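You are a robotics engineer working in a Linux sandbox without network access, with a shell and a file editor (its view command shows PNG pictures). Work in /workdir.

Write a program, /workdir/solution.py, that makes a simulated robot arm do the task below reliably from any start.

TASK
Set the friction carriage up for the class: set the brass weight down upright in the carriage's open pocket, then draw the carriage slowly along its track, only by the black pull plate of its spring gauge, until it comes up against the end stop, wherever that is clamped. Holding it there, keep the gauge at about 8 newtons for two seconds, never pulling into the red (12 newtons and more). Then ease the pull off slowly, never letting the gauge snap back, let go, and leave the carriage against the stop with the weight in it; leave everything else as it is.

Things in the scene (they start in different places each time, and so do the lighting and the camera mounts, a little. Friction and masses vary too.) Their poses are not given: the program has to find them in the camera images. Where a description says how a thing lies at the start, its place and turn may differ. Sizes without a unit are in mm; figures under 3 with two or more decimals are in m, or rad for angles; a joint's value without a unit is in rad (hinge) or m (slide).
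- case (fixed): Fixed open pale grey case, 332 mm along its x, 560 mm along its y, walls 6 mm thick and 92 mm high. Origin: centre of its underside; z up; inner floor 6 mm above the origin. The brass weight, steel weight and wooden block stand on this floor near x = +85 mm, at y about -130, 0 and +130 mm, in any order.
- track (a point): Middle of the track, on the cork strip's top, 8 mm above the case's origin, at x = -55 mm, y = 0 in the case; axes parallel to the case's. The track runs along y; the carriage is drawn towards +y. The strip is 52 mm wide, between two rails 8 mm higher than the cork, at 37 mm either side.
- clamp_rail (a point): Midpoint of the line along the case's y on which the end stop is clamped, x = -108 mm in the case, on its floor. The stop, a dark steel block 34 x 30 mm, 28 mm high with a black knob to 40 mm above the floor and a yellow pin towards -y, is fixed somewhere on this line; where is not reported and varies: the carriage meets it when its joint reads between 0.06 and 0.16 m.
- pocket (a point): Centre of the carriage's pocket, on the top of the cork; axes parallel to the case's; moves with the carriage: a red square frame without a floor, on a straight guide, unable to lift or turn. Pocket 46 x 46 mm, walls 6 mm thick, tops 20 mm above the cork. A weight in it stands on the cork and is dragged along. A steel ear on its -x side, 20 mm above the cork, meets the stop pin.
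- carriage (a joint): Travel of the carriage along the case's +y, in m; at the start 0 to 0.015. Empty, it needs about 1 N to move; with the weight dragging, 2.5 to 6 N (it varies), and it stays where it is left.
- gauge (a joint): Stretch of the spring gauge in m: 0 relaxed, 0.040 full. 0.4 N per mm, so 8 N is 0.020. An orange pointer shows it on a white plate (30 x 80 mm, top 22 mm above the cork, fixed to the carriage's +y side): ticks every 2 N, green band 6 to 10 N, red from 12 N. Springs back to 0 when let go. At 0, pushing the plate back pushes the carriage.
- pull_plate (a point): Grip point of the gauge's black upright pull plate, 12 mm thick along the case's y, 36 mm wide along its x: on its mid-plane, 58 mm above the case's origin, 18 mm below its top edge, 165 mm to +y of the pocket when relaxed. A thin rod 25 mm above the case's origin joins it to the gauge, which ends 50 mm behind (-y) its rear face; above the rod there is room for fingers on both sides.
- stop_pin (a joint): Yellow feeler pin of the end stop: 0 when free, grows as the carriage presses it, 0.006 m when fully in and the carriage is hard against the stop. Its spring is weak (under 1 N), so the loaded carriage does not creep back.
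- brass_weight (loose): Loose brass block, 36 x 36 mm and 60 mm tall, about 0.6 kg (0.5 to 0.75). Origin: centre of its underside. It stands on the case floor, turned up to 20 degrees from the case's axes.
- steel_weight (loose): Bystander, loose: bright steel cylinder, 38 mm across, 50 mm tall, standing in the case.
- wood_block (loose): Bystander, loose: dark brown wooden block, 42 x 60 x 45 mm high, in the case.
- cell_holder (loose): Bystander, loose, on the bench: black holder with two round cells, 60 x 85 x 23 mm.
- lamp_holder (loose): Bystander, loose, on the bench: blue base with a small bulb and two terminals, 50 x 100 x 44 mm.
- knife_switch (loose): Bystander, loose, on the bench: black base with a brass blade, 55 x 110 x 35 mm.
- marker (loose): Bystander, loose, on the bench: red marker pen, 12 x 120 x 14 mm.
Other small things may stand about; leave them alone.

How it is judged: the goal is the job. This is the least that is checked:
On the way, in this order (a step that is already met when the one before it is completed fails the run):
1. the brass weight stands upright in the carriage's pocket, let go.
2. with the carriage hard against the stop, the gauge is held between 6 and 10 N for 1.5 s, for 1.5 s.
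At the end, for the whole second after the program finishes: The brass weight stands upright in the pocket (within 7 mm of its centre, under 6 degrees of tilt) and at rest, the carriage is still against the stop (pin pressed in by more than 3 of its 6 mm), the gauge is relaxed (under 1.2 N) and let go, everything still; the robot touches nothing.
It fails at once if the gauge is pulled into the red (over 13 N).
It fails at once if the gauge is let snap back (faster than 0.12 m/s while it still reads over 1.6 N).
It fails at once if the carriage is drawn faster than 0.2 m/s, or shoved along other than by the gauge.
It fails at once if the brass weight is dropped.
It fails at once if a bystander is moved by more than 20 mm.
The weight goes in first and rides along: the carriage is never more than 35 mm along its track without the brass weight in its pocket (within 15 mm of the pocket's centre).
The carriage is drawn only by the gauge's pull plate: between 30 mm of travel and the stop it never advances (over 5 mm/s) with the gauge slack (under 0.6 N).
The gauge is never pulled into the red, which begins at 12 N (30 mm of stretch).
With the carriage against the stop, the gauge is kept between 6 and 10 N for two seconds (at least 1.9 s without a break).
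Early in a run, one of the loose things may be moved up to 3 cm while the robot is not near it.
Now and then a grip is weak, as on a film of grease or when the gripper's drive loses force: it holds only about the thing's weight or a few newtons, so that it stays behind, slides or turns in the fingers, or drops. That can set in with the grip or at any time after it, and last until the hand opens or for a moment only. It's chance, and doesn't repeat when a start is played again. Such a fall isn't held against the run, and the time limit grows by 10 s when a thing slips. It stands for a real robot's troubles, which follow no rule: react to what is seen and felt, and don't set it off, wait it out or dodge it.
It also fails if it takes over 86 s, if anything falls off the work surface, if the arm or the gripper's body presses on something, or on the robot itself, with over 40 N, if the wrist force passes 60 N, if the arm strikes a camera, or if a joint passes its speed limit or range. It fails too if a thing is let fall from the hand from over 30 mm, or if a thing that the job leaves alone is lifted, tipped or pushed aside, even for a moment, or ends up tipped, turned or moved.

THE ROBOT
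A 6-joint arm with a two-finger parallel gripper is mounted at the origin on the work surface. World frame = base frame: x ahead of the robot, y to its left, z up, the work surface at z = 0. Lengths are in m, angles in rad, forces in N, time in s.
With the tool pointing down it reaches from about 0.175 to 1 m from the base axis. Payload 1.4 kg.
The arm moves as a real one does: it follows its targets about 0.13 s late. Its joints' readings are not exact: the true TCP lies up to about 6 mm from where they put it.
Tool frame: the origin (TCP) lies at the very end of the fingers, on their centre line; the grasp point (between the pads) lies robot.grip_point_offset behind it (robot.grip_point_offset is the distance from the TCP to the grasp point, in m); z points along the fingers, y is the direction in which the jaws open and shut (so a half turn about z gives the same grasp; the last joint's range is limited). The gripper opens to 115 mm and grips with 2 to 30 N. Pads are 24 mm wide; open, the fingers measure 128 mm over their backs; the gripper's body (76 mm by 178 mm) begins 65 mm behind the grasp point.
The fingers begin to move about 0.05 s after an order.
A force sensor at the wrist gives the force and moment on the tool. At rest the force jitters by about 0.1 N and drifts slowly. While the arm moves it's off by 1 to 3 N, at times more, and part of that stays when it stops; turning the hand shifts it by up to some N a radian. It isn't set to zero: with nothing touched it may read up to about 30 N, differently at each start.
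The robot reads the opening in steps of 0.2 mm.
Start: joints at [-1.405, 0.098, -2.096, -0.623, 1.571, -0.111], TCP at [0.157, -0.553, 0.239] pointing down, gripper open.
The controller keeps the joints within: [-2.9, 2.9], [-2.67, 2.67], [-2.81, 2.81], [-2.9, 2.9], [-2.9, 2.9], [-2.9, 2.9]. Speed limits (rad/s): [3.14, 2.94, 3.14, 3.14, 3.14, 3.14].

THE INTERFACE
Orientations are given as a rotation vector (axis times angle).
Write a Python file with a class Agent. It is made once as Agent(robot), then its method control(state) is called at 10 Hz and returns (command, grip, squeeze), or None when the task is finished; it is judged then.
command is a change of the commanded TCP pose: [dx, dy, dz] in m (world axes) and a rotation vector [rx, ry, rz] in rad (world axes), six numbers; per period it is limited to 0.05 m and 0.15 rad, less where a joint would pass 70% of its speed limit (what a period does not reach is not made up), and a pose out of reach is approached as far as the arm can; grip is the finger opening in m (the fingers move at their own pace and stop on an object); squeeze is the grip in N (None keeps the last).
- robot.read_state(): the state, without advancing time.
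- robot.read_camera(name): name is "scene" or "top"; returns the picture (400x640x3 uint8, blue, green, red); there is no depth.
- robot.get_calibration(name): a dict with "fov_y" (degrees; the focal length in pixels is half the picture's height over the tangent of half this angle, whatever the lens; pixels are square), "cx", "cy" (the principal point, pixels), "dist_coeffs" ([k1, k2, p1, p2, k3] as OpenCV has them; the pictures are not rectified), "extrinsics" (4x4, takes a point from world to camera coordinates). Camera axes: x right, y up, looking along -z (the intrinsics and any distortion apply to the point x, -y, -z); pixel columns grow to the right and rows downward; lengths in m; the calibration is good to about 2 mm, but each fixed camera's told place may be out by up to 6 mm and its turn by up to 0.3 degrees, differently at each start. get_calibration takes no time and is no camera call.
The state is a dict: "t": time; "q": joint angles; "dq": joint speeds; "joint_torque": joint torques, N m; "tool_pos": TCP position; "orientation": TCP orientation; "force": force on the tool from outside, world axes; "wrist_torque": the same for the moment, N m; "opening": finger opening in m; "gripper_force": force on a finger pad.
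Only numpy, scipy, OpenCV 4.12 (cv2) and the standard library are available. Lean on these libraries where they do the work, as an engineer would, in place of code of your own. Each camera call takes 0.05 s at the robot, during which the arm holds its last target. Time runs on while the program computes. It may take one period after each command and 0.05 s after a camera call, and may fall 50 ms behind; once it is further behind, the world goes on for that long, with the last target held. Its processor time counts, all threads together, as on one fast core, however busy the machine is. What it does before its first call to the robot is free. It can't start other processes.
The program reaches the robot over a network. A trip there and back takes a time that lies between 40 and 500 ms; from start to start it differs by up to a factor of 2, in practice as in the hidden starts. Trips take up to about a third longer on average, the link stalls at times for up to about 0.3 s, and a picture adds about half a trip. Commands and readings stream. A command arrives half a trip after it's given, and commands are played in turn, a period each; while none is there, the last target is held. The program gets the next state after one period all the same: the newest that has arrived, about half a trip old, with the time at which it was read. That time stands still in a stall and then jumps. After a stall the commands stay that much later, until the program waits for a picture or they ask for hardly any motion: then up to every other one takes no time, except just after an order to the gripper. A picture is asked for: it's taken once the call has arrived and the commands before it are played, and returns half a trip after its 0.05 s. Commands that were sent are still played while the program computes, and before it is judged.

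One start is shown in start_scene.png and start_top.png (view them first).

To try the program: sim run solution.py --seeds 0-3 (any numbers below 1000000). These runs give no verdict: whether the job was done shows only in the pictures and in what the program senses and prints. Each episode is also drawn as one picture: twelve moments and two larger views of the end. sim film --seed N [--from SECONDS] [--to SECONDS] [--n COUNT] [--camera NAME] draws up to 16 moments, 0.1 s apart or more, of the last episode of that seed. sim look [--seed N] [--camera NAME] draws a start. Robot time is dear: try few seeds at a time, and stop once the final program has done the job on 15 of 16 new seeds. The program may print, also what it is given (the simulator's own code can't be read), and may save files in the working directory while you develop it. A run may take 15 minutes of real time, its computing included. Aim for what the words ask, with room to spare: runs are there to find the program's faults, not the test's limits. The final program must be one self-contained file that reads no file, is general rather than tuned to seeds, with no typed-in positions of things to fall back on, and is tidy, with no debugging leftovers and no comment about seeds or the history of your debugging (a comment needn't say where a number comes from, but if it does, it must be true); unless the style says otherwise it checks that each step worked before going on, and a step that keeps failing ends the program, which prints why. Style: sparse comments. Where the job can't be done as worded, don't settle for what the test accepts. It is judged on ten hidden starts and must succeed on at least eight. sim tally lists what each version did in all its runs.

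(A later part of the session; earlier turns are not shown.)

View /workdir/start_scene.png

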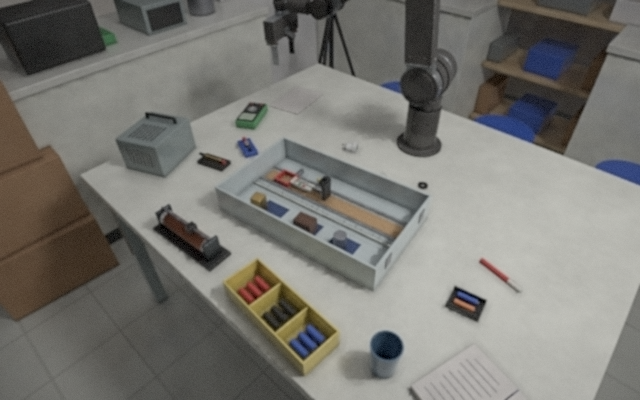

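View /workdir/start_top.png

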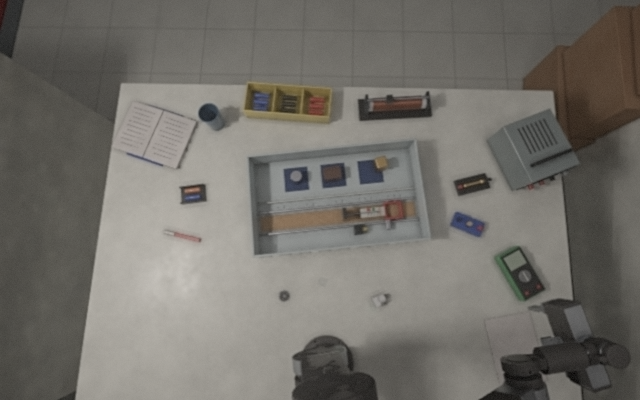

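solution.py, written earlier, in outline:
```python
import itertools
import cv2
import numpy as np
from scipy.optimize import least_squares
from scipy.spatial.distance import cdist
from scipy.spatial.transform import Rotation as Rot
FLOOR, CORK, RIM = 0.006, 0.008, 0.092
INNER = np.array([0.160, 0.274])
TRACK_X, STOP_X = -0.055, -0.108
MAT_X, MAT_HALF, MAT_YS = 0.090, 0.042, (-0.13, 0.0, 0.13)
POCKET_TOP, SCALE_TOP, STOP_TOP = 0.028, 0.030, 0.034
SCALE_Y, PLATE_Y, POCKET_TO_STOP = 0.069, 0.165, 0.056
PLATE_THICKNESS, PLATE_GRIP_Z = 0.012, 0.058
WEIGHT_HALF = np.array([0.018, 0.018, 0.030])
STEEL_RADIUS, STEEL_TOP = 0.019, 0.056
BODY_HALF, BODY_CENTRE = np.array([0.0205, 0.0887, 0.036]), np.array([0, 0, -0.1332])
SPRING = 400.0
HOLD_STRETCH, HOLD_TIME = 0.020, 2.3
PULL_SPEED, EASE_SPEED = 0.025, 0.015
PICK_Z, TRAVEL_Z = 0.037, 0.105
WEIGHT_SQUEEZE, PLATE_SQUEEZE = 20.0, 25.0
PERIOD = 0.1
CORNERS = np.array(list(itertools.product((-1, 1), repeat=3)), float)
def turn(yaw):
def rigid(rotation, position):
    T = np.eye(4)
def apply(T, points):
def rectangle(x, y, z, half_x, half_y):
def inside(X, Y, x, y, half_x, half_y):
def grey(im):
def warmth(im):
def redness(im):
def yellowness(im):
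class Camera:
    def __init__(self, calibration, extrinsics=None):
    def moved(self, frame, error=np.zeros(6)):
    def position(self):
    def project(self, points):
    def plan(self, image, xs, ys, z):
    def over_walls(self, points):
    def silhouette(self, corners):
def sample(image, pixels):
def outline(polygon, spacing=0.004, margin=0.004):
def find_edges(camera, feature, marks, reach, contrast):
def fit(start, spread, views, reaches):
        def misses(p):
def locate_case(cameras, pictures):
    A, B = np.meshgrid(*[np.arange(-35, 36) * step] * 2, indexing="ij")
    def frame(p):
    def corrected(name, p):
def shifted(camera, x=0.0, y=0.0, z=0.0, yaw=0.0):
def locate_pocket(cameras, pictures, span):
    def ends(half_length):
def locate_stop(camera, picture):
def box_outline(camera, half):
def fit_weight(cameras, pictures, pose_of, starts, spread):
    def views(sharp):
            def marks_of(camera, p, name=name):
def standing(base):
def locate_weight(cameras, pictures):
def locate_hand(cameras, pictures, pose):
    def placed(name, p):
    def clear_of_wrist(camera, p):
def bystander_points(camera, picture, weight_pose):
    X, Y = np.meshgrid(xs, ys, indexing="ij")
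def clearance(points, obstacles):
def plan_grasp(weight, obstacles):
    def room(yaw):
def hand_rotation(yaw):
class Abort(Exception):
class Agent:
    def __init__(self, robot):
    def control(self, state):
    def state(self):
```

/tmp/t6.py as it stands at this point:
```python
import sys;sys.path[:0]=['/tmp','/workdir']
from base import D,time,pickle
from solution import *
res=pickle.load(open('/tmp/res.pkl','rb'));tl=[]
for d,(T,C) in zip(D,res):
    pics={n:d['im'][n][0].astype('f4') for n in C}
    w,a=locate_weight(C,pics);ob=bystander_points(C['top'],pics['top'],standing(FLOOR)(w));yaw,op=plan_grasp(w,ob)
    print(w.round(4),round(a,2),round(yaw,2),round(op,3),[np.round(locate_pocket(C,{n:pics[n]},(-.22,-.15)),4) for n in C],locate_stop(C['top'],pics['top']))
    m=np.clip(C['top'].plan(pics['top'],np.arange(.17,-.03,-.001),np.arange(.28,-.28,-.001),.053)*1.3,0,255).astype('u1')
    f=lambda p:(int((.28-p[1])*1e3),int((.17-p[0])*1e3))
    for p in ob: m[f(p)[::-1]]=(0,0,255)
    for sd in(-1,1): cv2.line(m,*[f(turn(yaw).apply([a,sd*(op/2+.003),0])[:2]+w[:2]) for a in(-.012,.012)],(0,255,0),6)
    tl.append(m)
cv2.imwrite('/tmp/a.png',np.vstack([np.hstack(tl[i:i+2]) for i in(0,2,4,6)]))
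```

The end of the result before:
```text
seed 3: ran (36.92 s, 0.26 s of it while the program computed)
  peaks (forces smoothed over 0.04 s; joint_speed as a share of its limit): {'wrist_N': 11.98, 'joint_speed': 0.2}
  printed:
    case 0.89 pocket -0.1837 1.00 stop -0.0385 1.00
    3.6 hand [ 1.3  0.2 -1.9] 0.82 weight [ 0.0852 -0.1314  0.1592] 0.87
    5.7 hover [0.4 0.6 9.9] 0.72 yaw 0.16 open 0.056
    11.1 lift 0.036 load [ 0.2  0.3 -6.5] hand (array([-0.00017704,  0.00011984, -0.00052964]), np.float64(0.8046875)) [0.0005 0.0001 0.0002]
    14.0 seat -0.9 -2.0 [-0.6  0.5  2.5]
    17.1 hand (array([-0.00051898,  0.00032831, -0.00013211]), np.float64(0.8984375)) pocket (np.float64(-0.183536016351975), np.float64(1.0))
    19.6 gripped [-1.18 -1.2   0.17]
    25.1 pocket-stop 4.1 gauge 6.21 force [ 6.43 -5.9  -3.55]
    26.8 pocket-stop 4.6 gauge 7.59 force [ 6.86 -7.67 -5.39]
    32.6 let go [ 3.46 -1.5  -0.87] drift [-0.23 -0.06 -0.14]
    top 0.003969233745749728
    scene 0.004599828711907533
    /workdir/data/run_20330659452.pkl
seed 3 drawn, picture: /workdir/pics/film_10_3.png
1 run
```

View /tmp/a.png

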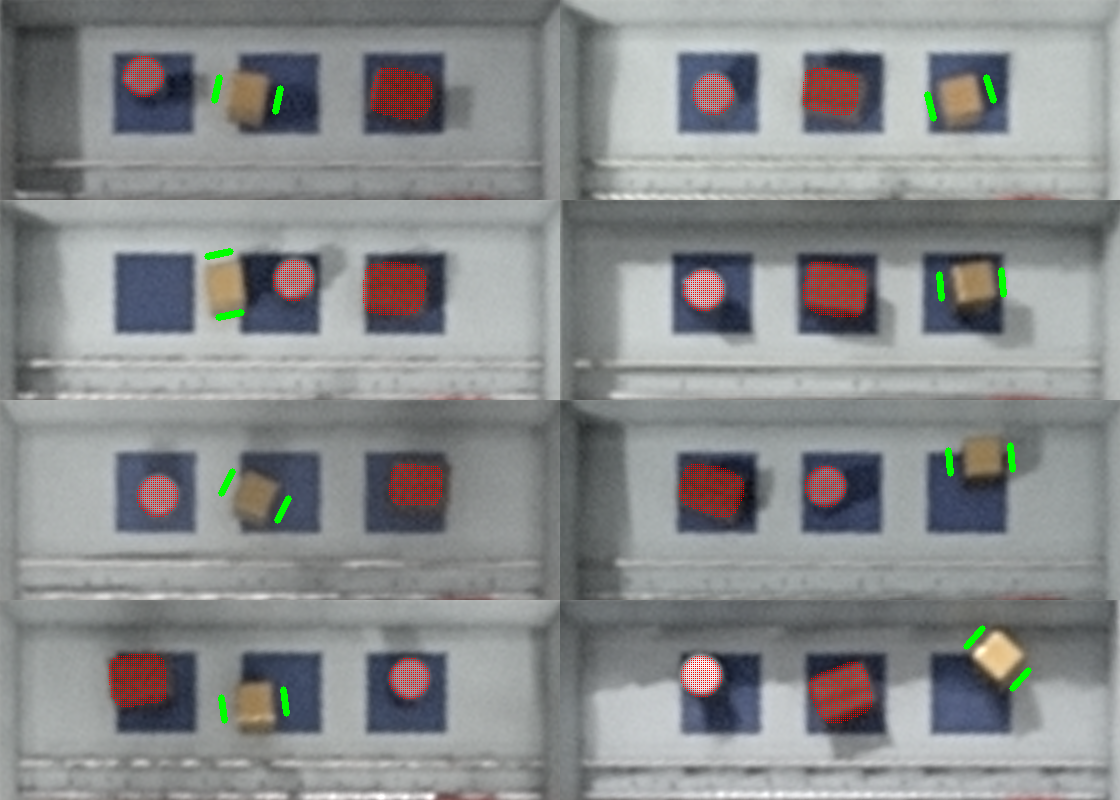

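View /workdir/pics/film_10_3.png

```bash
cd /workdir; cat > /tmp/show.py <<'E'
import sys;sys.path[:0]=['/workdir']
import pickle
from solution import *
np.set_printoptions(precision=1,suppress=True,linewidth=200,floatmode='fixed')
d=pickle.load(open(sys.argv[1],'rb'));T=d['case'];t0,t1=map(float,sys.argv[2:4]);k=int(sys.argv[4]) if len(sys.argv)>4 else 1
f0=d['log'][0][0]['force']
for st,pos,g,off in d['log'][::k]:
    if t0<=st['t']<=t1: print(f"{st['t']:.2f}",pos*1e3,(apply(np.linalg.inv(T),st['tool_pos'])+off)*1e3,'F',(st['force']-f0)@T[:3,:3],'M',st['wrist_torque']@T[:3,:3]*1e2,f"{g*1e3:.1f} {st['opening']*1e3:.1f} {st['gripper_force']:.1f}")
C={n:Camera(*c) for n,c in d['cams'].items()};tl=[]
for ims,st,off in d['shots']:
    for n,im in ims.items():
        c=C[n].project(np.array([0,-.07,.04]));t=cv2.resize(cv2.getRectSubPix(im,(130,100),tuple(map(float,c))),None,fx=3.8,fy=3.8,interpolation=cv2.INTER_CUBIC)
        t=cv2.convertScaleAbs(t,alpha=1.25);cv2.putText(t,f"{st['t']:.1f}",(5,20),0,.7,(0,255,0),2);tl.append(t)
while len(tl)%4: tl.append(tl[0]*0)
cv2.imwrite('/tmp/a.png',np.vstack([np.hstack(tl[i:i+4]) for i in range(0,len(tl),4)]))
E
python3 /tmp/show.py data/run_20330659452.pkl 6.5 34 1 | awk '$1<15 || NR%2==0'
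```

View /tmp/a.png

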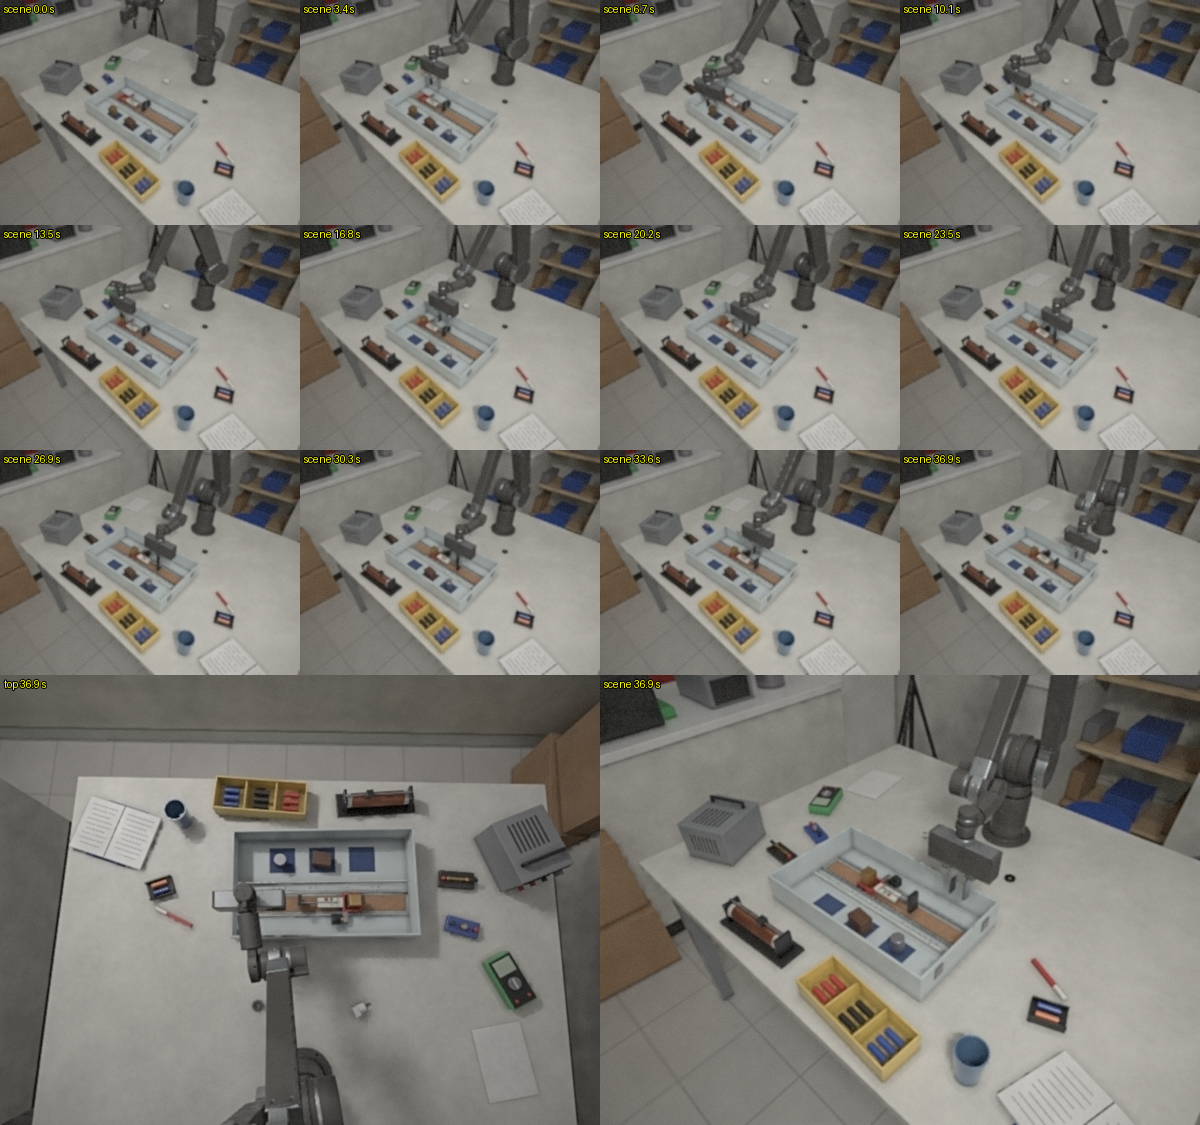

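```text
6.53 [  85.2 -131.4   58.4] [  85.2 -131.0   69.3] F [-1.5  0.0 -0.1] M [ 1.3 -3.5 -0.7] 56.0 55.9 0.0
6.62 [  85.2 -131.4   54.5] [  85.7 -131.2   67.2] F [-1.1  0.5  0.1] M [ 2.4 -3.8  0.8] 56.0 55.9 0.0
6.72 [  85.2 -131.4   50.6] [  85.6 -131.2   63.2] F [-0.8  0.2 -0.4] M [ 1.6 -4.6  1.0] 56.0 55.9 0.0
6.83 [  85.2 -131.4   46.7] [  85.4 -131.1   58.8] F [-1.5 -0.2 -0.8] M [ 1.2 -2.0  0.3] 56.0 55.9 0.0
6.92 [  85.2 -131.4   42.8] [  85.3 -131.0   54.5] F [-1.2 -0.0 -0.5] M [ 1.4 -1.8 -0.7] 56.0 55.9 0.0
7.03 [  85.2 -131.4   38.9] [  85.2 -131.0   50.5] F [-1.2 -0.6 -0.5] M [ 1.1 -3.0  1.1] 56.0 55.9 0.0
7.12 [  85.2 -131.4   37.0] [  85.0 -130.9   46.6] F [-1.0 -0.3 -1.0] M [ 1.0 -2.4  0.7] 56.0 55.9 0.0
7.22 [  85.2 -131.4   37.0] [  85.0 -130.9   42.7] F [-0.5  0.2 -0.5] M [ 2.5 -3.7 -0.1] 56.0 55.9 0.0
7.32 [  85.2 -131.4   37.0] [  85.1 -131.0   39.4] F [-1.5 -0.1 -0.7] M [ 1.5 -3.1 -0.9] 56.0 55.9 0.0
7.42 [  85.2 -131.4   37.0] [  85.0 -130.9   36.8] F [-1.4 -0.0 -0.6] M [ 0.4 -1.7 -0.1] 56.0 55.9 0.0
7.53 [  85.2 -131.4   37.0] [  85.1 -131.0   36.5] F [-1.2 -0.3 -0.6] M [ 2.2 -3.9 -0.8] 56.0 55.9 0.0
7.62 [  85.2 -131.4   37.0] [  85.3 -131.0   36.6] F [-1.1 -0.3 -0.7] M [ 2.2 -3.3  0.3] 0.0 55.9 0.0
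7.72 [  85.2 -131.4   37.0] [  85.3 -131.0   36.6] F [-1.4 -0.3 -0.5] M [ 1.0 -3.2 -1.0] 0.0 55.9 0.0
7.83 [  85.2 -131.4   37.0] [  85.3 -131.0   36.6] F [-1.3 -0.2 -0.4] M [ 2.9 -3.5 -0.5] 0.0 55.4 0.0
7.92 [  85.2 -131.4   37.0] [  85.3 -131.0   36.6] F [-1.3 -0.5 -0.5] M [ 0.4 -3.7  0.0] 0.0 43.8 0.0
8.03 [  85.2 -131.4   37.0] [  85.4 -131.1   36.7] F [-1.3  0.4 -0.5] M [-0.6 -2.8 -0.6] 0.0 35.9 20.0
8.12 [  85.2 -131.4   37.0] [  85.4 -131.1   36.7] F [-1.2 -0.0 -0.9] M [-1.1 -1.4  0.4] 0.0 35.9 20.0
8.22 [  85.2 -131.4   39.4] [  85.4 -131.1   36.7] F [-1.0 -0.0 -1.8] M [-5.9 -8.4 -0.3] 0.0 35.9 20.0
8.32 [  85.2 -131.4   44.2] [  85.3 -131.1   36.7] F [-0.7 -0.3 -3.1] M [-10.2 -16.0   1.7] 0.0 35.9 20.0
8.43 [  85.2 -131.4   51.4] [  85.3 -131.1   36.7] F [-0.6 -0.5 -4.1] M [ -8.2 -12.4   1.4] 0.0 35.9 20.0
8.53 [  85.2 -131.4   58.6] [  84.6 -130.8   36.9] F [-1.2 -0.0 -7.8] M [ 1.8 -1.3  1.2] 0.0 35.9 20.0
8.62 [  85.2 -131.4   65.8] [  84.2 -130.6   40.0] F [-1.1  0.2 -7.7] M [-0.1 -2.2 -0.7] 0.0 35.9 20.0
8.72 [  85.2 -131.4   70.6] [  84.6 -130.8   46.0] F [-1.6  0.1 -7.7] M [ 0.8 -1.6 -0.7] 0.0 35.9 20.0
8.82 [  85.2 -131.4   73.0] [  85.4 -131.1   55.2] F [-1.6 -0.0 -7.3] M [ 0.0 -3.3 -0.2] 0.0 35.9 20.0
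8.93 [  80.4 -131.4   73.0] [  85.7 -131.2   63.1] F [-0.9 -0.5 -7.0] M [ 1.0 -3.1  0.3] 0.0 35.9 20.0
9.03 [  70.8 -131.4   73.0] [  85.8 -131.3   69.2] F [-0.7  0.0 -6.8] M [ 1.7 -2.7  0.3] 0.0 35.9 20.0
9.12 [  56.4 -131.4   73.0] [  85.7 -131.2   72.6] F [-0.8 -0.4 -6.9] M [ 0.2 -4.2  0.5] 0.0 35.9 20.0
9.22 [  37.1 -131.4   73.0] [  83.3 -130.9   73.3] F [-0.3  0.1 -7.0] M [  1.2 -11.2   1.0] 0.0 35.9 20.0
9.32 [  21.9 -135.4   73.0] [  75.6 -130.7   72.2] F [-0.8 -0.6 -7.1] M [  1.2 -11.8   0.1] 0.0 35.9 20.0
9.43 [  11.4 -144.2   73.0] [  62.7 -130.6   71.6] F [-1.1 -0.1 -6.8] M [  2.0 -11.0  -0.1] 0.0 35.9 20.0
9.53 [   5.2 -157.3   73.0] [  46.0 -130.7   71.7] F [-1.0 -0.2 -6.4] M [ 3.1 -6.7  0.7] 0.0 35.9 20.0
9.62 [  -0.9 -170.3   73.0] [  28.3 -132.4   71.8] F [-1.8  0.6 -6.7] M [ 8.8  5.6 -1.1] 0.0 35.9 20.0
9.72 [ -11.1 -179.4   73.0] [  15.1 -138.6   72.1] F [-1.8  0.6 -7.1] M [11.7  7.4  0.6] 0.0 35.9 20.0
9.82 [ -26.1 -183.7   73.0] [   8.0 -150.3   73.0] F [-1.4  0.1 -7.0] M [5.2 1.8 0.2] 0.0 35.9 20.0
9.93 [ -40.6 -183.7   73.0] [   3.0 -164.2   73.4] F [ 0.1 -0.7 -6.3] M [-5.2 -8.7 -0.9] 0.0 35.9 20.0
10.03 [ -50.2 -183.7   73.0] [  -5.0 -175.8   73.1] F [-0.3 -0.3 -7.5] M [ -9.1 -13.3   1.6] 0.0 35.9 20.0
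10.12 [ -55.0 -183.7   73.0] [ -18.3 -182.0   72.4] F [-0.8 -0.4 -7.2] M [-9.9 -8.2  0.1] 0.0 35.9 20.0
10.22 [ -55.0 -183.7   73.0] [ -34.0 -183.3   72.1] F [-1.2 -0.6 -6.9] M [-3.2  3.0 -0.4] 0.0 35.9 20.0
10.32 [ -55.0 -183.7   73.0] [ -46.4 -182.9   72.4] F [-2.5 -0.2 -7.3] M [ 1.6  8.3 -0.5] 0.0 35.9 20.0
10.43 [ -55.0 -183.7   73.0] [ -52.9 -183.0   73.2] F [-2.4 -0.2 -7.2] M [0.1 6.9 1.1] 0.0 35.9 20.0
10.53 [ -55.0 -183.7   73.0] [ -54.4 -183.4   73.5] F [-1.6  0.1 -7.0] M [1.3 1.0 0.3] 0.0 35.9 20.0
10.62 [ -55.0 -183.7   73.0] [ -54.3 -183.5   73.6] F [-1.1  0.2 -7.3] M [ 1.5 -4.2 -0.3] 0.0 35.9 20.0
10.72 [ -55.0 -183.7   71.4] [ -54.3 -183.5   73.6] F [-1.0  0.0 -7.3] M [ 1.2 -3.2  0.4] 0.0 35.9 20.0
11.23 [ -55.0 -183.7   68.2] [ -54.6 -183.5   73.1] F [-1.3 -0.3 -6.9] M [ 1.4 -2.7 -1.1] 0.0 35.9 20.0
11.33 [ -55.0 -183.7   65.0] [ -54.7 -183.5   72.9] F [-1.1  0.2 -7.0] M [ 0.5 -2.5  0.3] 0.0 35.9 20.0
11.43 [ -55.0 -183.7   61.8] [ -54.5 -183.6   71.7] F [-1.1  0.1 -6.8] M [ 0.5 -2.5 -1.0] 0.0 35.9 20.0
11.53 [ -55.0 -183.7   58.6] [ -54.6 -183.6   68.7] F [-1.4  0.2 -6.9] M [ 0.5 -2.3 -0.5] 0.0 35.9 20.0
11.63 [ -55.0 -183.7   57.0] [ -55.0 -183.4   64.9] F [-1.2 -0.1 -6.8] M [ 0.7 -1.6 -1.1] 0.0 35.9 20.0
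11.73 [ -55.0 -183.7   57.0] [ -55.1 -183.3   61.5] F [-1.0  0.0 -7.4] M [ 0.1 -2.7 -0.1] 0.0 35.9 20.0
11.83 [ -55.0 -183.7   57.0] [ -55.1 -183.3   58.5] F [-1.2 -0.3 -7.5] M [-0.3 -3.4 -0.0] 0.0 35.9 20.0
11.93 [ -55.0 -183.7   57.0] [ -55.2 -183.2   56.6] F [-0.5  0.1 -7.5] M [ 0.8 -1.9  0.2] 0.0 35.9 20.0
12.03 [ -55.0 -183.7   57.0] [ -55.1 -183.3   56.5] F [-0.8 -0.0 -7.1] M [ 0.5 -3.5  1.2] 0.0 35.9 20.0
12.13 [ -55.0 -183.7   55.7] [ -55.1 -183.3   56.5] F [-0.9  0.1 -7.2] M [ 0.9 -2.7  0.3] 0.0 35.9 20.0
12.23 [ -55.0 -183.7   53.1] [ -55.1 -183.3   56.5] F [-1.1 -0.2 -7.0] M [ 1.0 -2.8  0.2] 0.0 35.9 20.0
12.33 [ -55.0 -183.7   50.6] [ -55.0 -183.4   56.6] F [-0.9 -0.0 -7.3] M [ 1.5 -2.3  0.2] 0.0 35.9 20.0
12.43 [ -55.0 -183.7   48.0] [ -54.6 -183.6   56.5] F [-1.0 -0.0 -6.8] M [-0.5 -3.5 -0.1] 0.0 35.9 20.0
12.53 [ -55.0 -183.7   45.4] [ -54.7 -183.5   54.1] F [-1.2  0.2 -6.8] M [-0.3 -2.5  0.2] 0.0 35.9 20.0
12.63 [ -55.0 -183.7   42.9] [ -55.1 -183.3   50.7] F [-0.9 -0.0 -7.2] M [ 0.6 -2.7  0.0] 0.0 35.9 20.0
12.73 [ -55.0 -183.7   40.3] [ -55.3 -183.2   47.6] F [-1.2 -0.1 -7.2] M [ 1.3 -1.7 -0.1] 0.0 35.9 20.0
12.83 [ -55.0 -183.7   39.0] [ -55.1 -183.3   45.2] F [-1.4 -0.2 -6.9] M [ 1.3 -3.8  0.3] 0.0 35.9 20.0
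12.93 [ -55.0 -183.7   39.0] [ -54.9 -183.4   42.9] F [-0.7  0.3 -7.3] M [ 0.6 -2.3  0.6] 0.0 35.9 20.0
12.99 [ -55.0 -183.7   39.0] [ -54.9 -183.4   41.5] F [-0.9  0.1 -7.3] M [ 0.1 -3.0 -0.6] 0.0 35.9 20.0
13.13 [ -55.0 -183.7   39.0] [ -55.1 -183.3   38.8] F [-1.1 -0.2 -7.1] M [-0.1 -2.9  1.0] 0.0 35.9 20.0
13.23 [ -55.0 -183.7   39.0] [ -55.1 -183.3   38.6] F [-1.1 -0.2 -7.1] M [ 0.3 -2.8 -0.2] 0.0 35.9 20.0
13.33 [ -55.0 -183.7   38.7] [ -54.9 -183.4   38.7] F [-1.4 -0.0 -7.2] M [ 1.4 -2.3  0.5] 0.0 35.9 20.0
13.43 [ -55.0 -183.7   38.4] [ -54.9 -183.4   38.7] F [-0.7 -0.1 -7.4] M [ 0.3 -1.1 -0.5] 0.0 35.9 20.0
13.53 [ -55.0 -183.7   38.1] [ -54.9 -183.4   38.7] F [-1.1  0.0 -7.3] M [ 1.7 -2.2  1.6] 0.0 35.9 20.0
13.63 [ -55.0 -183.7   37.9] [ -54.8 -183.5   38.8] F [-0.9  0.3 -7.3] M [ 1.1 -3.2  2.0] 0.0 35.9 20.0
13.73 [ -55.0 -183.7   37.6] [ -54.7 -183.5   38.9] F [-1.1 -0.1 -6.9] M [ 0.5 -3.6  0.4] 0.0 35.9 20.0
13.83 [ -55.0 -183.7   37.3] [ -54.7 -183.5   38.6] F [-0.8  0.1 -7.0] M [ 1.3 -2.2 -0.0] 0.0 35.9 20.0
13.93 [ -55.0 -183.7   37.0] [ -54.8 -183.5   38.1] F [-1.7  0.9 -4.1] M [17.4 11.9 -0.7] 0.0 35.9 20.0
14.03 [ -55.0 -183.7   37.0] [ -54.4 -183.7   38.1] F [-2.2  0.7 -2.8] M [13.1 22.1  0.2] 54.0 35.9 20.0
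14.13 [ -55.0 -183.7   37.0] [ -54.2 -183.8   38.1] F [-2.7  1.3 -0.5] M [24.3 36.1 -0.8] 54.0 35.9 20.0
14.23 [ -55.0 -183.7   37.0] [ -53.8 -184.1   38.2] F [-0.9  0.3 -0.6] M [ 1.7 -3.1  0.8] 54.0 40.4 0.0
14.33 [ -55.0 -183.7   37.0] [ -53.8 -184.1   38.1] F [-1.2  0.4 -0.3] M [ 1.6 -2.0  0.6] 54.0 51.5 0.0
14.43 [ -55.0 -183.7   41.9] [ -53.8 -184.1   37.9] F [-0.7  0.2 -0.4] M [ 1.2 -3.6  0.2] 54.0 53.7 0.0
14.53 [ -55.0 -183.7   51.6] [ -53.9 -184.0   37.7] F [-1.3  0.2 -0.6] M [ 1.3 -2.2  0.9] 54.0 54.0 0.0
14.62 [ -55.0 -183.7   66.1] [ -54.4 -183.7   37.5] F [-1.2 -0.1 -0.9] M [ 0.8 -2.3  1.0] 54.0 54.0 0.0
14.72 [ -55.0 -183.7   80.7] [ -55.5 -183.0   39.5] F [-1.6  0.1 -0.9] M [ 1.1 -2.5 -0.8] 54.0 54.0 0.0
14.83 [ -55.0 -182.1   93.6] [ -55.8 -182.9   49.4] F [-1.7 -0.5 -0.7] M [ 0.7 -3.0  0.1] 54.0 54.0 0.0
14.93 [ -55.0 -175.6  101.7] [ -55.1 -183.3   64.5] F [-1.5 -0.3 -0.2] M [ 0.6 -3.0  0.9] 54.0 54.0 0.0
15.03 [ -55.0 -164.3  105.0] [ -54.8 -183.4   80.1] F [-1.4 -0.5 -1.0] M [ 0.0 -2.6  1.2] 54.0 54.0 0.0
15.23 [ -55.0 -135.2  105.0] [ -53.7 -176.7  103.0] F [-1.7 -1.0  0.0] M [-2.3 -3.2  1.2] 54.0 54.0 0.0
15.43 [ -55.0 -106.0  105.0] [ -55.4 -150.2  104.3] F [-1.0 -0.3 -0.5] M [ 0.9 -1.6 -1.3] 54.0 54.0 0.0
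15.63 [-55.0 -76.9 105.0] [ -55.4 -120.6  103.7] F [-0.1 -0.1  0.1] M [ 2.0 -4.5  0.3] 54.0 54.0 0.0
15.83 [-55.0 -47.8 105.0] [-54.8 -91.9 104.7] F [-1.1 -0.2 -0.9] M [ 1.3 -3.6 -0.0] 54.0 54.0 0.0
16.03 [-55.0 -23.5 105.0] [-54.8 -63.0 104.9] F [-1.7 -0.7 -1.2] M [ 0.1 -2.1  0.3] 54.0 54.0 0.0
16.23 [-55.0 -18.7 105.0] [-54.8 -34.6 104.9] F [-0.1 -0.3  0.5] M [ 2.3 -3.3  0.2] 54.0 54.0 0.0
16.43 [-55.0 -18.7 105.0] [-54.8 -19.6 105.0] F [-1.6 -0.0 -0.5] M [ 3.7 -2.8 -0.7] 54.0 54.0 0.0
16.63 [-55.0 -18.7 105.0] [-54.7 -18.6 105.0] F [-1.2 -0.1 -0.4] M [ 1.0 -1.9  0.1] 54.0 54.0 0.0
17.20 [-55.0 -18.5 101.3] [-54.9 -18.5 104.9] F [-1.2  0.3 -0.3] M [ 1.5 -3.1  0.0] 36.0 54.0 0.0
17.40 [-55.0 -18.3  92.8] [-54.4 -18.7 104.7] F [-1.6  0.1 -0.5] M [ 1.4 -1.7  1.0] 36.0 38.0 0.0
17.60 [-55.0 -17.9  83.1] [-54.7 -18.5  98.0] F [-0.9  0.1 -0.2] M [ 1.7 -3.6  0.2] 36.0 36.1 0.0
17.80 [-55.0 -17.6  73.3] [-55.0 -17.9  87.9] F [-0.9  0.1  0.1] M [ 1.7 -3.6  0.4] 36.0 36.1 0.0
17.99 [-55.0 -17.3  63.6] [-55.0 -17.5  78.6] F [-0.8  0.1 -0.5] M [ 1.1 -3.3  0.4] 36.0 36.1 0.0
18.20 [-55.0 -16.9  53.8] [-54.9 -17.2  68.7] F [-0.6 -0.6 -0.2] M [ 0.7 -3.5  0.1] 36.0 36.1 0.0
18.40 [-55.0 -16.7  47.7] [-54.9 -16.9  58.9] F [-1.1 -0.3 -0.5] M [ 0.4 -2.6  0.2] 36.0 36.1 0.0
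18.60 [-55.0 -16.7  46.5] [-55.3 -16.5  50.1] F [-0.8  0.3 -0.5] M [ 0.5 -3.8  0.8] 36.0 36.1 0.0
18.80 [-55.0 -16.7  46.5] [-55.4 -16.3  46.3] F [-1.1  0.3 -0.5] M [ 2.8 -3.7  0.6] 36.0 36.1 0.0
19.00 [-55.0 -16.7  46.5] [-55.2 -16.3  46.3] F [-0.7  0.1 -0.4] M [ 2.0 -3.4 -0.3] 0.0 36.1 0.0
19.20 [-55.0 -16.7  46.5] [-54.9 -16.4  46.5] F [-0.8  0.0 -0.6] M [ 0.8 -3.3  2.0] 0.0 31.6 0.0
19.40 [-55.0 -16.7  46.5] [-54.9 -16.5  46.5] F [-1.9 -1.0 -0.4] M [-20.9  11.0 -31.2] 0.0 12.0 25.0
19.60 [-55.0 -16.0  46.5] [-54.9 -16.5  46.5] F [-2.0 -1.0 -0.3] M [-21.8  13.1 -32.3] 0.0 12.0 25.0
19.80 [-55.0 -12.9  46.5] [-54.9 -16.5  46.5] F [-2.0 -1.0 -0.3] M [-22.6  14.5 -34.9] 0.0 12.0 25.0
20.00 [-55.0  -7.9  46.5] [-54.7 -14.9  46.5] F [-4.5 -0.6  1.4] M [-24.6  56.5 -35.9] 0.0 12.0 25.0
20.19 [-55.0  -3.0  46.5] [-54.7 -10.8  46.2] F [-5.1 -1.4  4.4] M [-29.1  66.4 -38.5] 0.0 12.0 25.0
20.40 [-55.0   2.0  46.5] [-54.7  -5.6  46.3] F [-4.0 -2.8  2.0] M [-57.8  45.0 -37.8] 0.0 12.0 25.0
20.60 [-55.0   7.0  46.5] [-54.8  -0.6  46.4] F [-2.5 -3.1  1.2] M [-55.7  26.2 -35.2] 0.0 12.0 25.0
20.79 [-55.0  12.0  46.5] [-54.8   4.3  46.4] F [-2.0 -3.4  0.1] M [-59.6  16.4 -35.8] 0.0 12.0 25.0
21.00 [-55.0  17.0  46.5] [-54.8   9.6  46.4] F [-1.4 -2.7  0.2] M [-57.5   7.5 -36.9] 0.0 12.0 25.0
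21.20 [-55.0  22.0  46.5] [-54.8  14.6  46.5] F [-0.8 -2.8 -0.1] M [-57.3   1.6 -36.0] 0.0 12.0 25.0
21.40 [-55.0  27.0  46.5] [-54.8  19.6  46.5] F [-0.8 -3.3 -0.0] M [-57.5  -4.7 -35.7] 0.0 12.0 25.0
21.60 [-55.0  31.9  46.5] [-54.8  24.6  46.5] F [-1.0 -2.9 -0.4] M [-56.9  -9.9 -35.7] 0.0 12.0 25.0
21.80 [-55.0  36.9  46.5] [-54.8  29.6  46.5] F [-0.1 -3.2 -0.6] M [-57.1 -15.9 -34.8] 0.0 12.0 25.0
22.00 [-55.0  41.9  46.5] [-54.8  34.5  46.5] F [ 0.2 -2.8 -1.2] M [-56.2 -20.7 -34.0] 0.0 12.0 25.0
22.20 [-55.0  46.9  46.5] [-54.8  39.5  46.5] F [ 0.1 -2.8 -1.0] M [-55.9 -24.7 -34.2] 0.0 12.0 25.0
22.40 [-55.0  51.9  46.5] [-54.8  44.5  46.5] F [ 0.0 -2.8 -1.1] M [-55.1 -29.7 -35.3] 0.0 12.0 25.0
22.60 [-55.0  56.9  46.5] [-54.8  49.5  46.5] F [ 0.8 -3.2 -0.8] M [-55.6 -34.4 -33.3] 0.0 12.0 25.0
22.80 [-55.0  61.9  46.5] [-54.8  54.5  46.5] F [ 1.3 -3.0 -1.3] M [-53.3 -39.7 -33.5] 0.0 12.0 25.0
23.00 [-55.0  66.8  46.5] [-54.8  59.5  46.5] F [ 1.8 -3.3 -1.5] M [-53.0 -46.1 -33.4] 0.0 12.0 25.0
23.20 [-55.0  71.8  46.5] [-54.8  64.4  46.5] F [ 2.1 -2.7 -1.5] M [-53.1 -50.5 -33.2] 0.0 12.0 25.0
23.40 [-55.0  76.8  46.5] [-54.8  69.4  46.5] F [ 2.3 -3.4 -1.7] M [-52.1 -56.1 -33.1] 0.0 12.0 25.0
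23.60 [-55.0  81.8  46.5] [-54.8  74.4  46.5] F [ 2.5 -3.1 -1.8] M [-53.1 -61.2 -32.2] 0.0 12.0 25.0
23.80 [-55.0  86.8  46.5] [-54.8  79.3  46.5] F [ 2.9 -3.0 -1.8] M [-57.4 -71.8 -31.5] 0.0 12.0 25.0
24.00 [-55.0  89.9  46.5] [-54.8  84.2  46.5] F [ 4.1 -3.7 -2.4] M [-63.8 -89.6 -30.7] 0.0 12.0 25.0
24.20 [-55.0  90.5  46.5] [-54.9  88.2  46.6] F [ 5.1 -5.2 -3.4] M [ -83.8 -108.8  -29.4] 0.0 12.0 25.0
24.40 [-55.0  90.5  46.5] [-54.9  90.0  46.6] F [ 5.3 -5.7 -3.9] M [ -93.4 -113.8  -27.0] 0.0 12.0 25.0
24.60 [-55.0  90.7  46.5] [-54.9  90.1  46.6] F [ 5.5 -5.9 -3.9] M [ -92.4 -114.8  -26.4] 0.0 12.0 25.0
25.35 [-55.0  91.9  46.5] [-54.9  90.1  46.6] F [ 5.5 -5.9 -4.0] M [ -94.9 -114.5  -23.3] 0.0 12.0 25.0
25.55 [-55.0  93.7  46.5] [-55.0  90.7  46.6] F [ 5.6 -6.0 -4.1] M [ -97.3 -117.0  -24.1] 0.0 12.0 25.0
25.75 [-55.0  94.8  46.5] [-55.0  92.0  46.6] F [ 5.7 -6.5 -4.7] M [-105.0 -117.1  -24.3] 0.0 12.0 25.0
25.95 [-55.0  95.0  46.5] [-55.0  93.5  46.6] F [ 6.0 -7.2 -5.4] M [-111.1 -120.0  -24.6] 0.0 12.0 25.0
26.15 [-55.0  95.0  46.5] [-55.0  94.1  46.7] F [ 6.2 -7.3 -5.6] M [-113.4 -119.8  -23.0] 0.0 12.0 25.0
26.91 [-55.0  95.4  46.5] [-55.0  94.1  46.7] F [ 6.1 -7.6 -5.4] M [-114.2 -120.1  -22.6] 0.0 12.0 25.0
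27.11 [-55.0  95.9  46.5] [-55.0  94.3  46.7] F [ 6.1 -7.6 -5.8] M [-115.5 -121.3  -22.0] 0.0 12.0 25.0
27.31 [-55.0  96.0  46.5] [-55.0  94.7  46.7] F [ 5.8 -8.0 -6.0] M [-116.3 -118.6  -21.1] 0.0 12.0 25.0
27.51 [-55.0  96.0  46.5] [-55.0  95.0  46.7] F [ 6.0 -7.8 -6.0] M [-118.7 -121.1  -21.3] 0.0 12.0 25.0
27.71 [-55.0  96.0  46.5] [-55.0  95.1  46.7] F [ 6.0 -8.2 -6.3] M [-119.5 -122.6  -21.2] 0.0 12.0 25.0
27.91 [-55.0  96.0  46.5] [-55.0  95.1  46.7] F [ 5.9 -8.2 -5.9] M [-119.1 -121.6  -21.3] 0.0 12.0 25.0
28.11 [-55.0  96.0  46.5] [-55.0  95.1  46.7] F [ 6.1 -8.2 -6.1] M [-119.7 -122.5  -21.5] 0.0 12.0 25.0
28.31 [-55.0  96.0  46.5] [-55.0  95.1  46.7] F [ 6.1 -7.9 -6.2] M [-119.9 -121.1  -22.4] 0.0 12.0 25.0
28.51 [-55.0  96.0  46.5] [-55.0  95.1  46.7] F [ 6.0 -7.9 -6.0] M [-120.0 -122.3  -20.9] 0.0 12.0 25.0
28.71 [-55.0  96.0  46.5] [-55.0  95.1  46.7] F [ 5.9 -8.0 -6.1] M [-118.6 -121.6  -22.4] 0.0 12.0 25.0
28.91 [-55.0  96.0  46.5] [-55.0  95.1  46.7] F [ 6.0 -8.0 -6.2] M [-119.5 -122.4  -23.1] 0.0 12.0 25.0
29.11 [-55.0  96.0  46.5] [-55.0  95.1  46.7] F [ 6.3 -7.8 -6.0] M [-120.5 -123.1  -22.0] 0.0 12.0 25.0
29.31 [-55.0  96.0  46.5] [-55.0  95.1  46.7] F [ 6.0 -8.1 -6.1] M [-119.2 -122.1  -21.6] 0.0 12.0 25.0
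29.51 [-55.0  96.0  46.5] [-55.0  95.1  46.7] F [ 6.0 -8.0 -6.0] M [-119.4 -121.1  -20.8] 0.0 12.0 25.0
29.68 [-55.0  94.9  46.5] [-55.0  95.1  46.7] F [ 6.1 -8.1 -6.0] M [-119.1 -121.5  -21.4] 0.0 12.0 25.0
29.91 [-55.0  92.3  46.5] [-55.0  95.1  46.7] F [ 6.2 -8.0 -6.0] M [-118.4 -122.0  -21.8] 0.0 12.0 25.0
30.11 [-55.0  89.3  46.5] [-55.0  93.9  46.7] F [ 5.5 -7.6 -5.2] M [-113.0 -108.6  -26.9] 0.0 12.0 25.0
30.31 [-55.0  86.3  46.5] [-54.9  91.2  46.6] F [ 3.8 -6.7 -4.9] M [-96.0 -85.0 -29.1] 0.0 12.0 25.0
30.51 [-55.0  83.4  46.5] [-54.9  88.5  46.6] F [ 2.9 -5.3 -4.2] M [-80.3 -70.4 -31.0] 0.0 12.0 25.0
30.71 [-55.0  80.4  46.5] [-54.8  85.8  46.6] F [ 3.0 -4.3 -2.8] M [-65.1 -65.8 -32.5] 0.0 12.0 25.0
30.91 [-55.0  78.5  46.5] [-54.8  83.1  46.6] F [ 2.4 -3.2 -2.0] M [-50.9 -64.6 -33.5] 0.0 12.0 25.0
31.11 [-55.0  78.2  46.5] [-54.8  80.4  46.5] F [ 2.8 -1.9 -1.3] M [-35.4 -61.6 -34.5] 0.0 12.0 25.0
31.31 [-55.0  78.2  46.5] [-54.8  78.9  46.5] F [ 2.4 -1.4 -1.3] M [-28.2 -60.4 -33.6] 0.0 12.0 25.0
31.51 [-55.0  78.2  46.5] [-54.8  78.6  46.5] F [ 2.5 -1.5 -1.3] M [-27.1 -61.0 -32.7] 12.0 12.0 25.0
31.71 [-55.0  78.2  46.5] [-54.8  78.5  46.5] F [ 2.3 -1.4 -1.2] M [-24.8 -61.8 -32.1] 15.0 12.0 25.0
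31.91 [-55.0  78.2  46.5] [-55.5  78.6  46.1] F [-0.1 -1.0 -0.3] M [-17.2 -15.3  -1.4] 18.0 14.5 0.5
32.11 [-55.0  78.2  46.5] [-55.7  78.7  46.0] F [-0.3 -0.6  0.0] M [-5.4 -7.8  0.1] 21.0 17.4 0.2
32.31 [-55.0  78.2  46.5] [-55.9  78.7  45.8] F [-1.0  0.0 -0.4] M [ 1.4 -2.5  1.0] 36.0 20.5 0.0
32.51 [-55.0  78.2  46.5] [-55.9  78.6  45.8] F [-1.3  0.1 -0.4] M [ 0.7 -2.0  0.1] 36.0 26.8 0.0
32.71 [-55.0  78.2  53.9] [-55.9  78.6  45.8] F [-0.7 -0.0 -0.6] M [ 1.9 -3.5 -0.3] 36.0 35.9 0.0
32.91 [-55.0  78.2  71.0] [-56.2  78.6  47.7] F [-0.8 -0.0 -0.6] M [ 2.0 -2.8  0.8] 36.0 36.1 0.0
33.11 [-55.0  78.2  90.7] [-55.5  78.5  60.5] F [-1.2  0.0 -0.2] M [ 0.9 -3.4 -0.7] 36.0 36.1 0.0
33.31 [-55.0  78.2 110.3] [-55.3  78.5  80.6] F [-1.2 -0.4 -0.2] M [ 0.7 -2.7  0.5] 36.0 36.1 0.0
33.51 [-55.0  78.2 122.5] [-54.9  78.4 100.1] F [-1.7 -0.0  0.2] M [ 1.9 -2.7  0.8] 36.0 36.1 0.0
33.70 [-56.1  82.5 125.0] [-54.5  78.4 116.9] F [-0.8  0.4 -0.3] M [ 2.5 -2.9  1.1] 36.0 36.1 0.0
33.91 [-61.4 104.3 125.0] [-54.7  78.7 124.7] F [-0.9 -0.1 -0.7] M [-0.6 -2.3  0.2] 36.0 36.1 0.0
```

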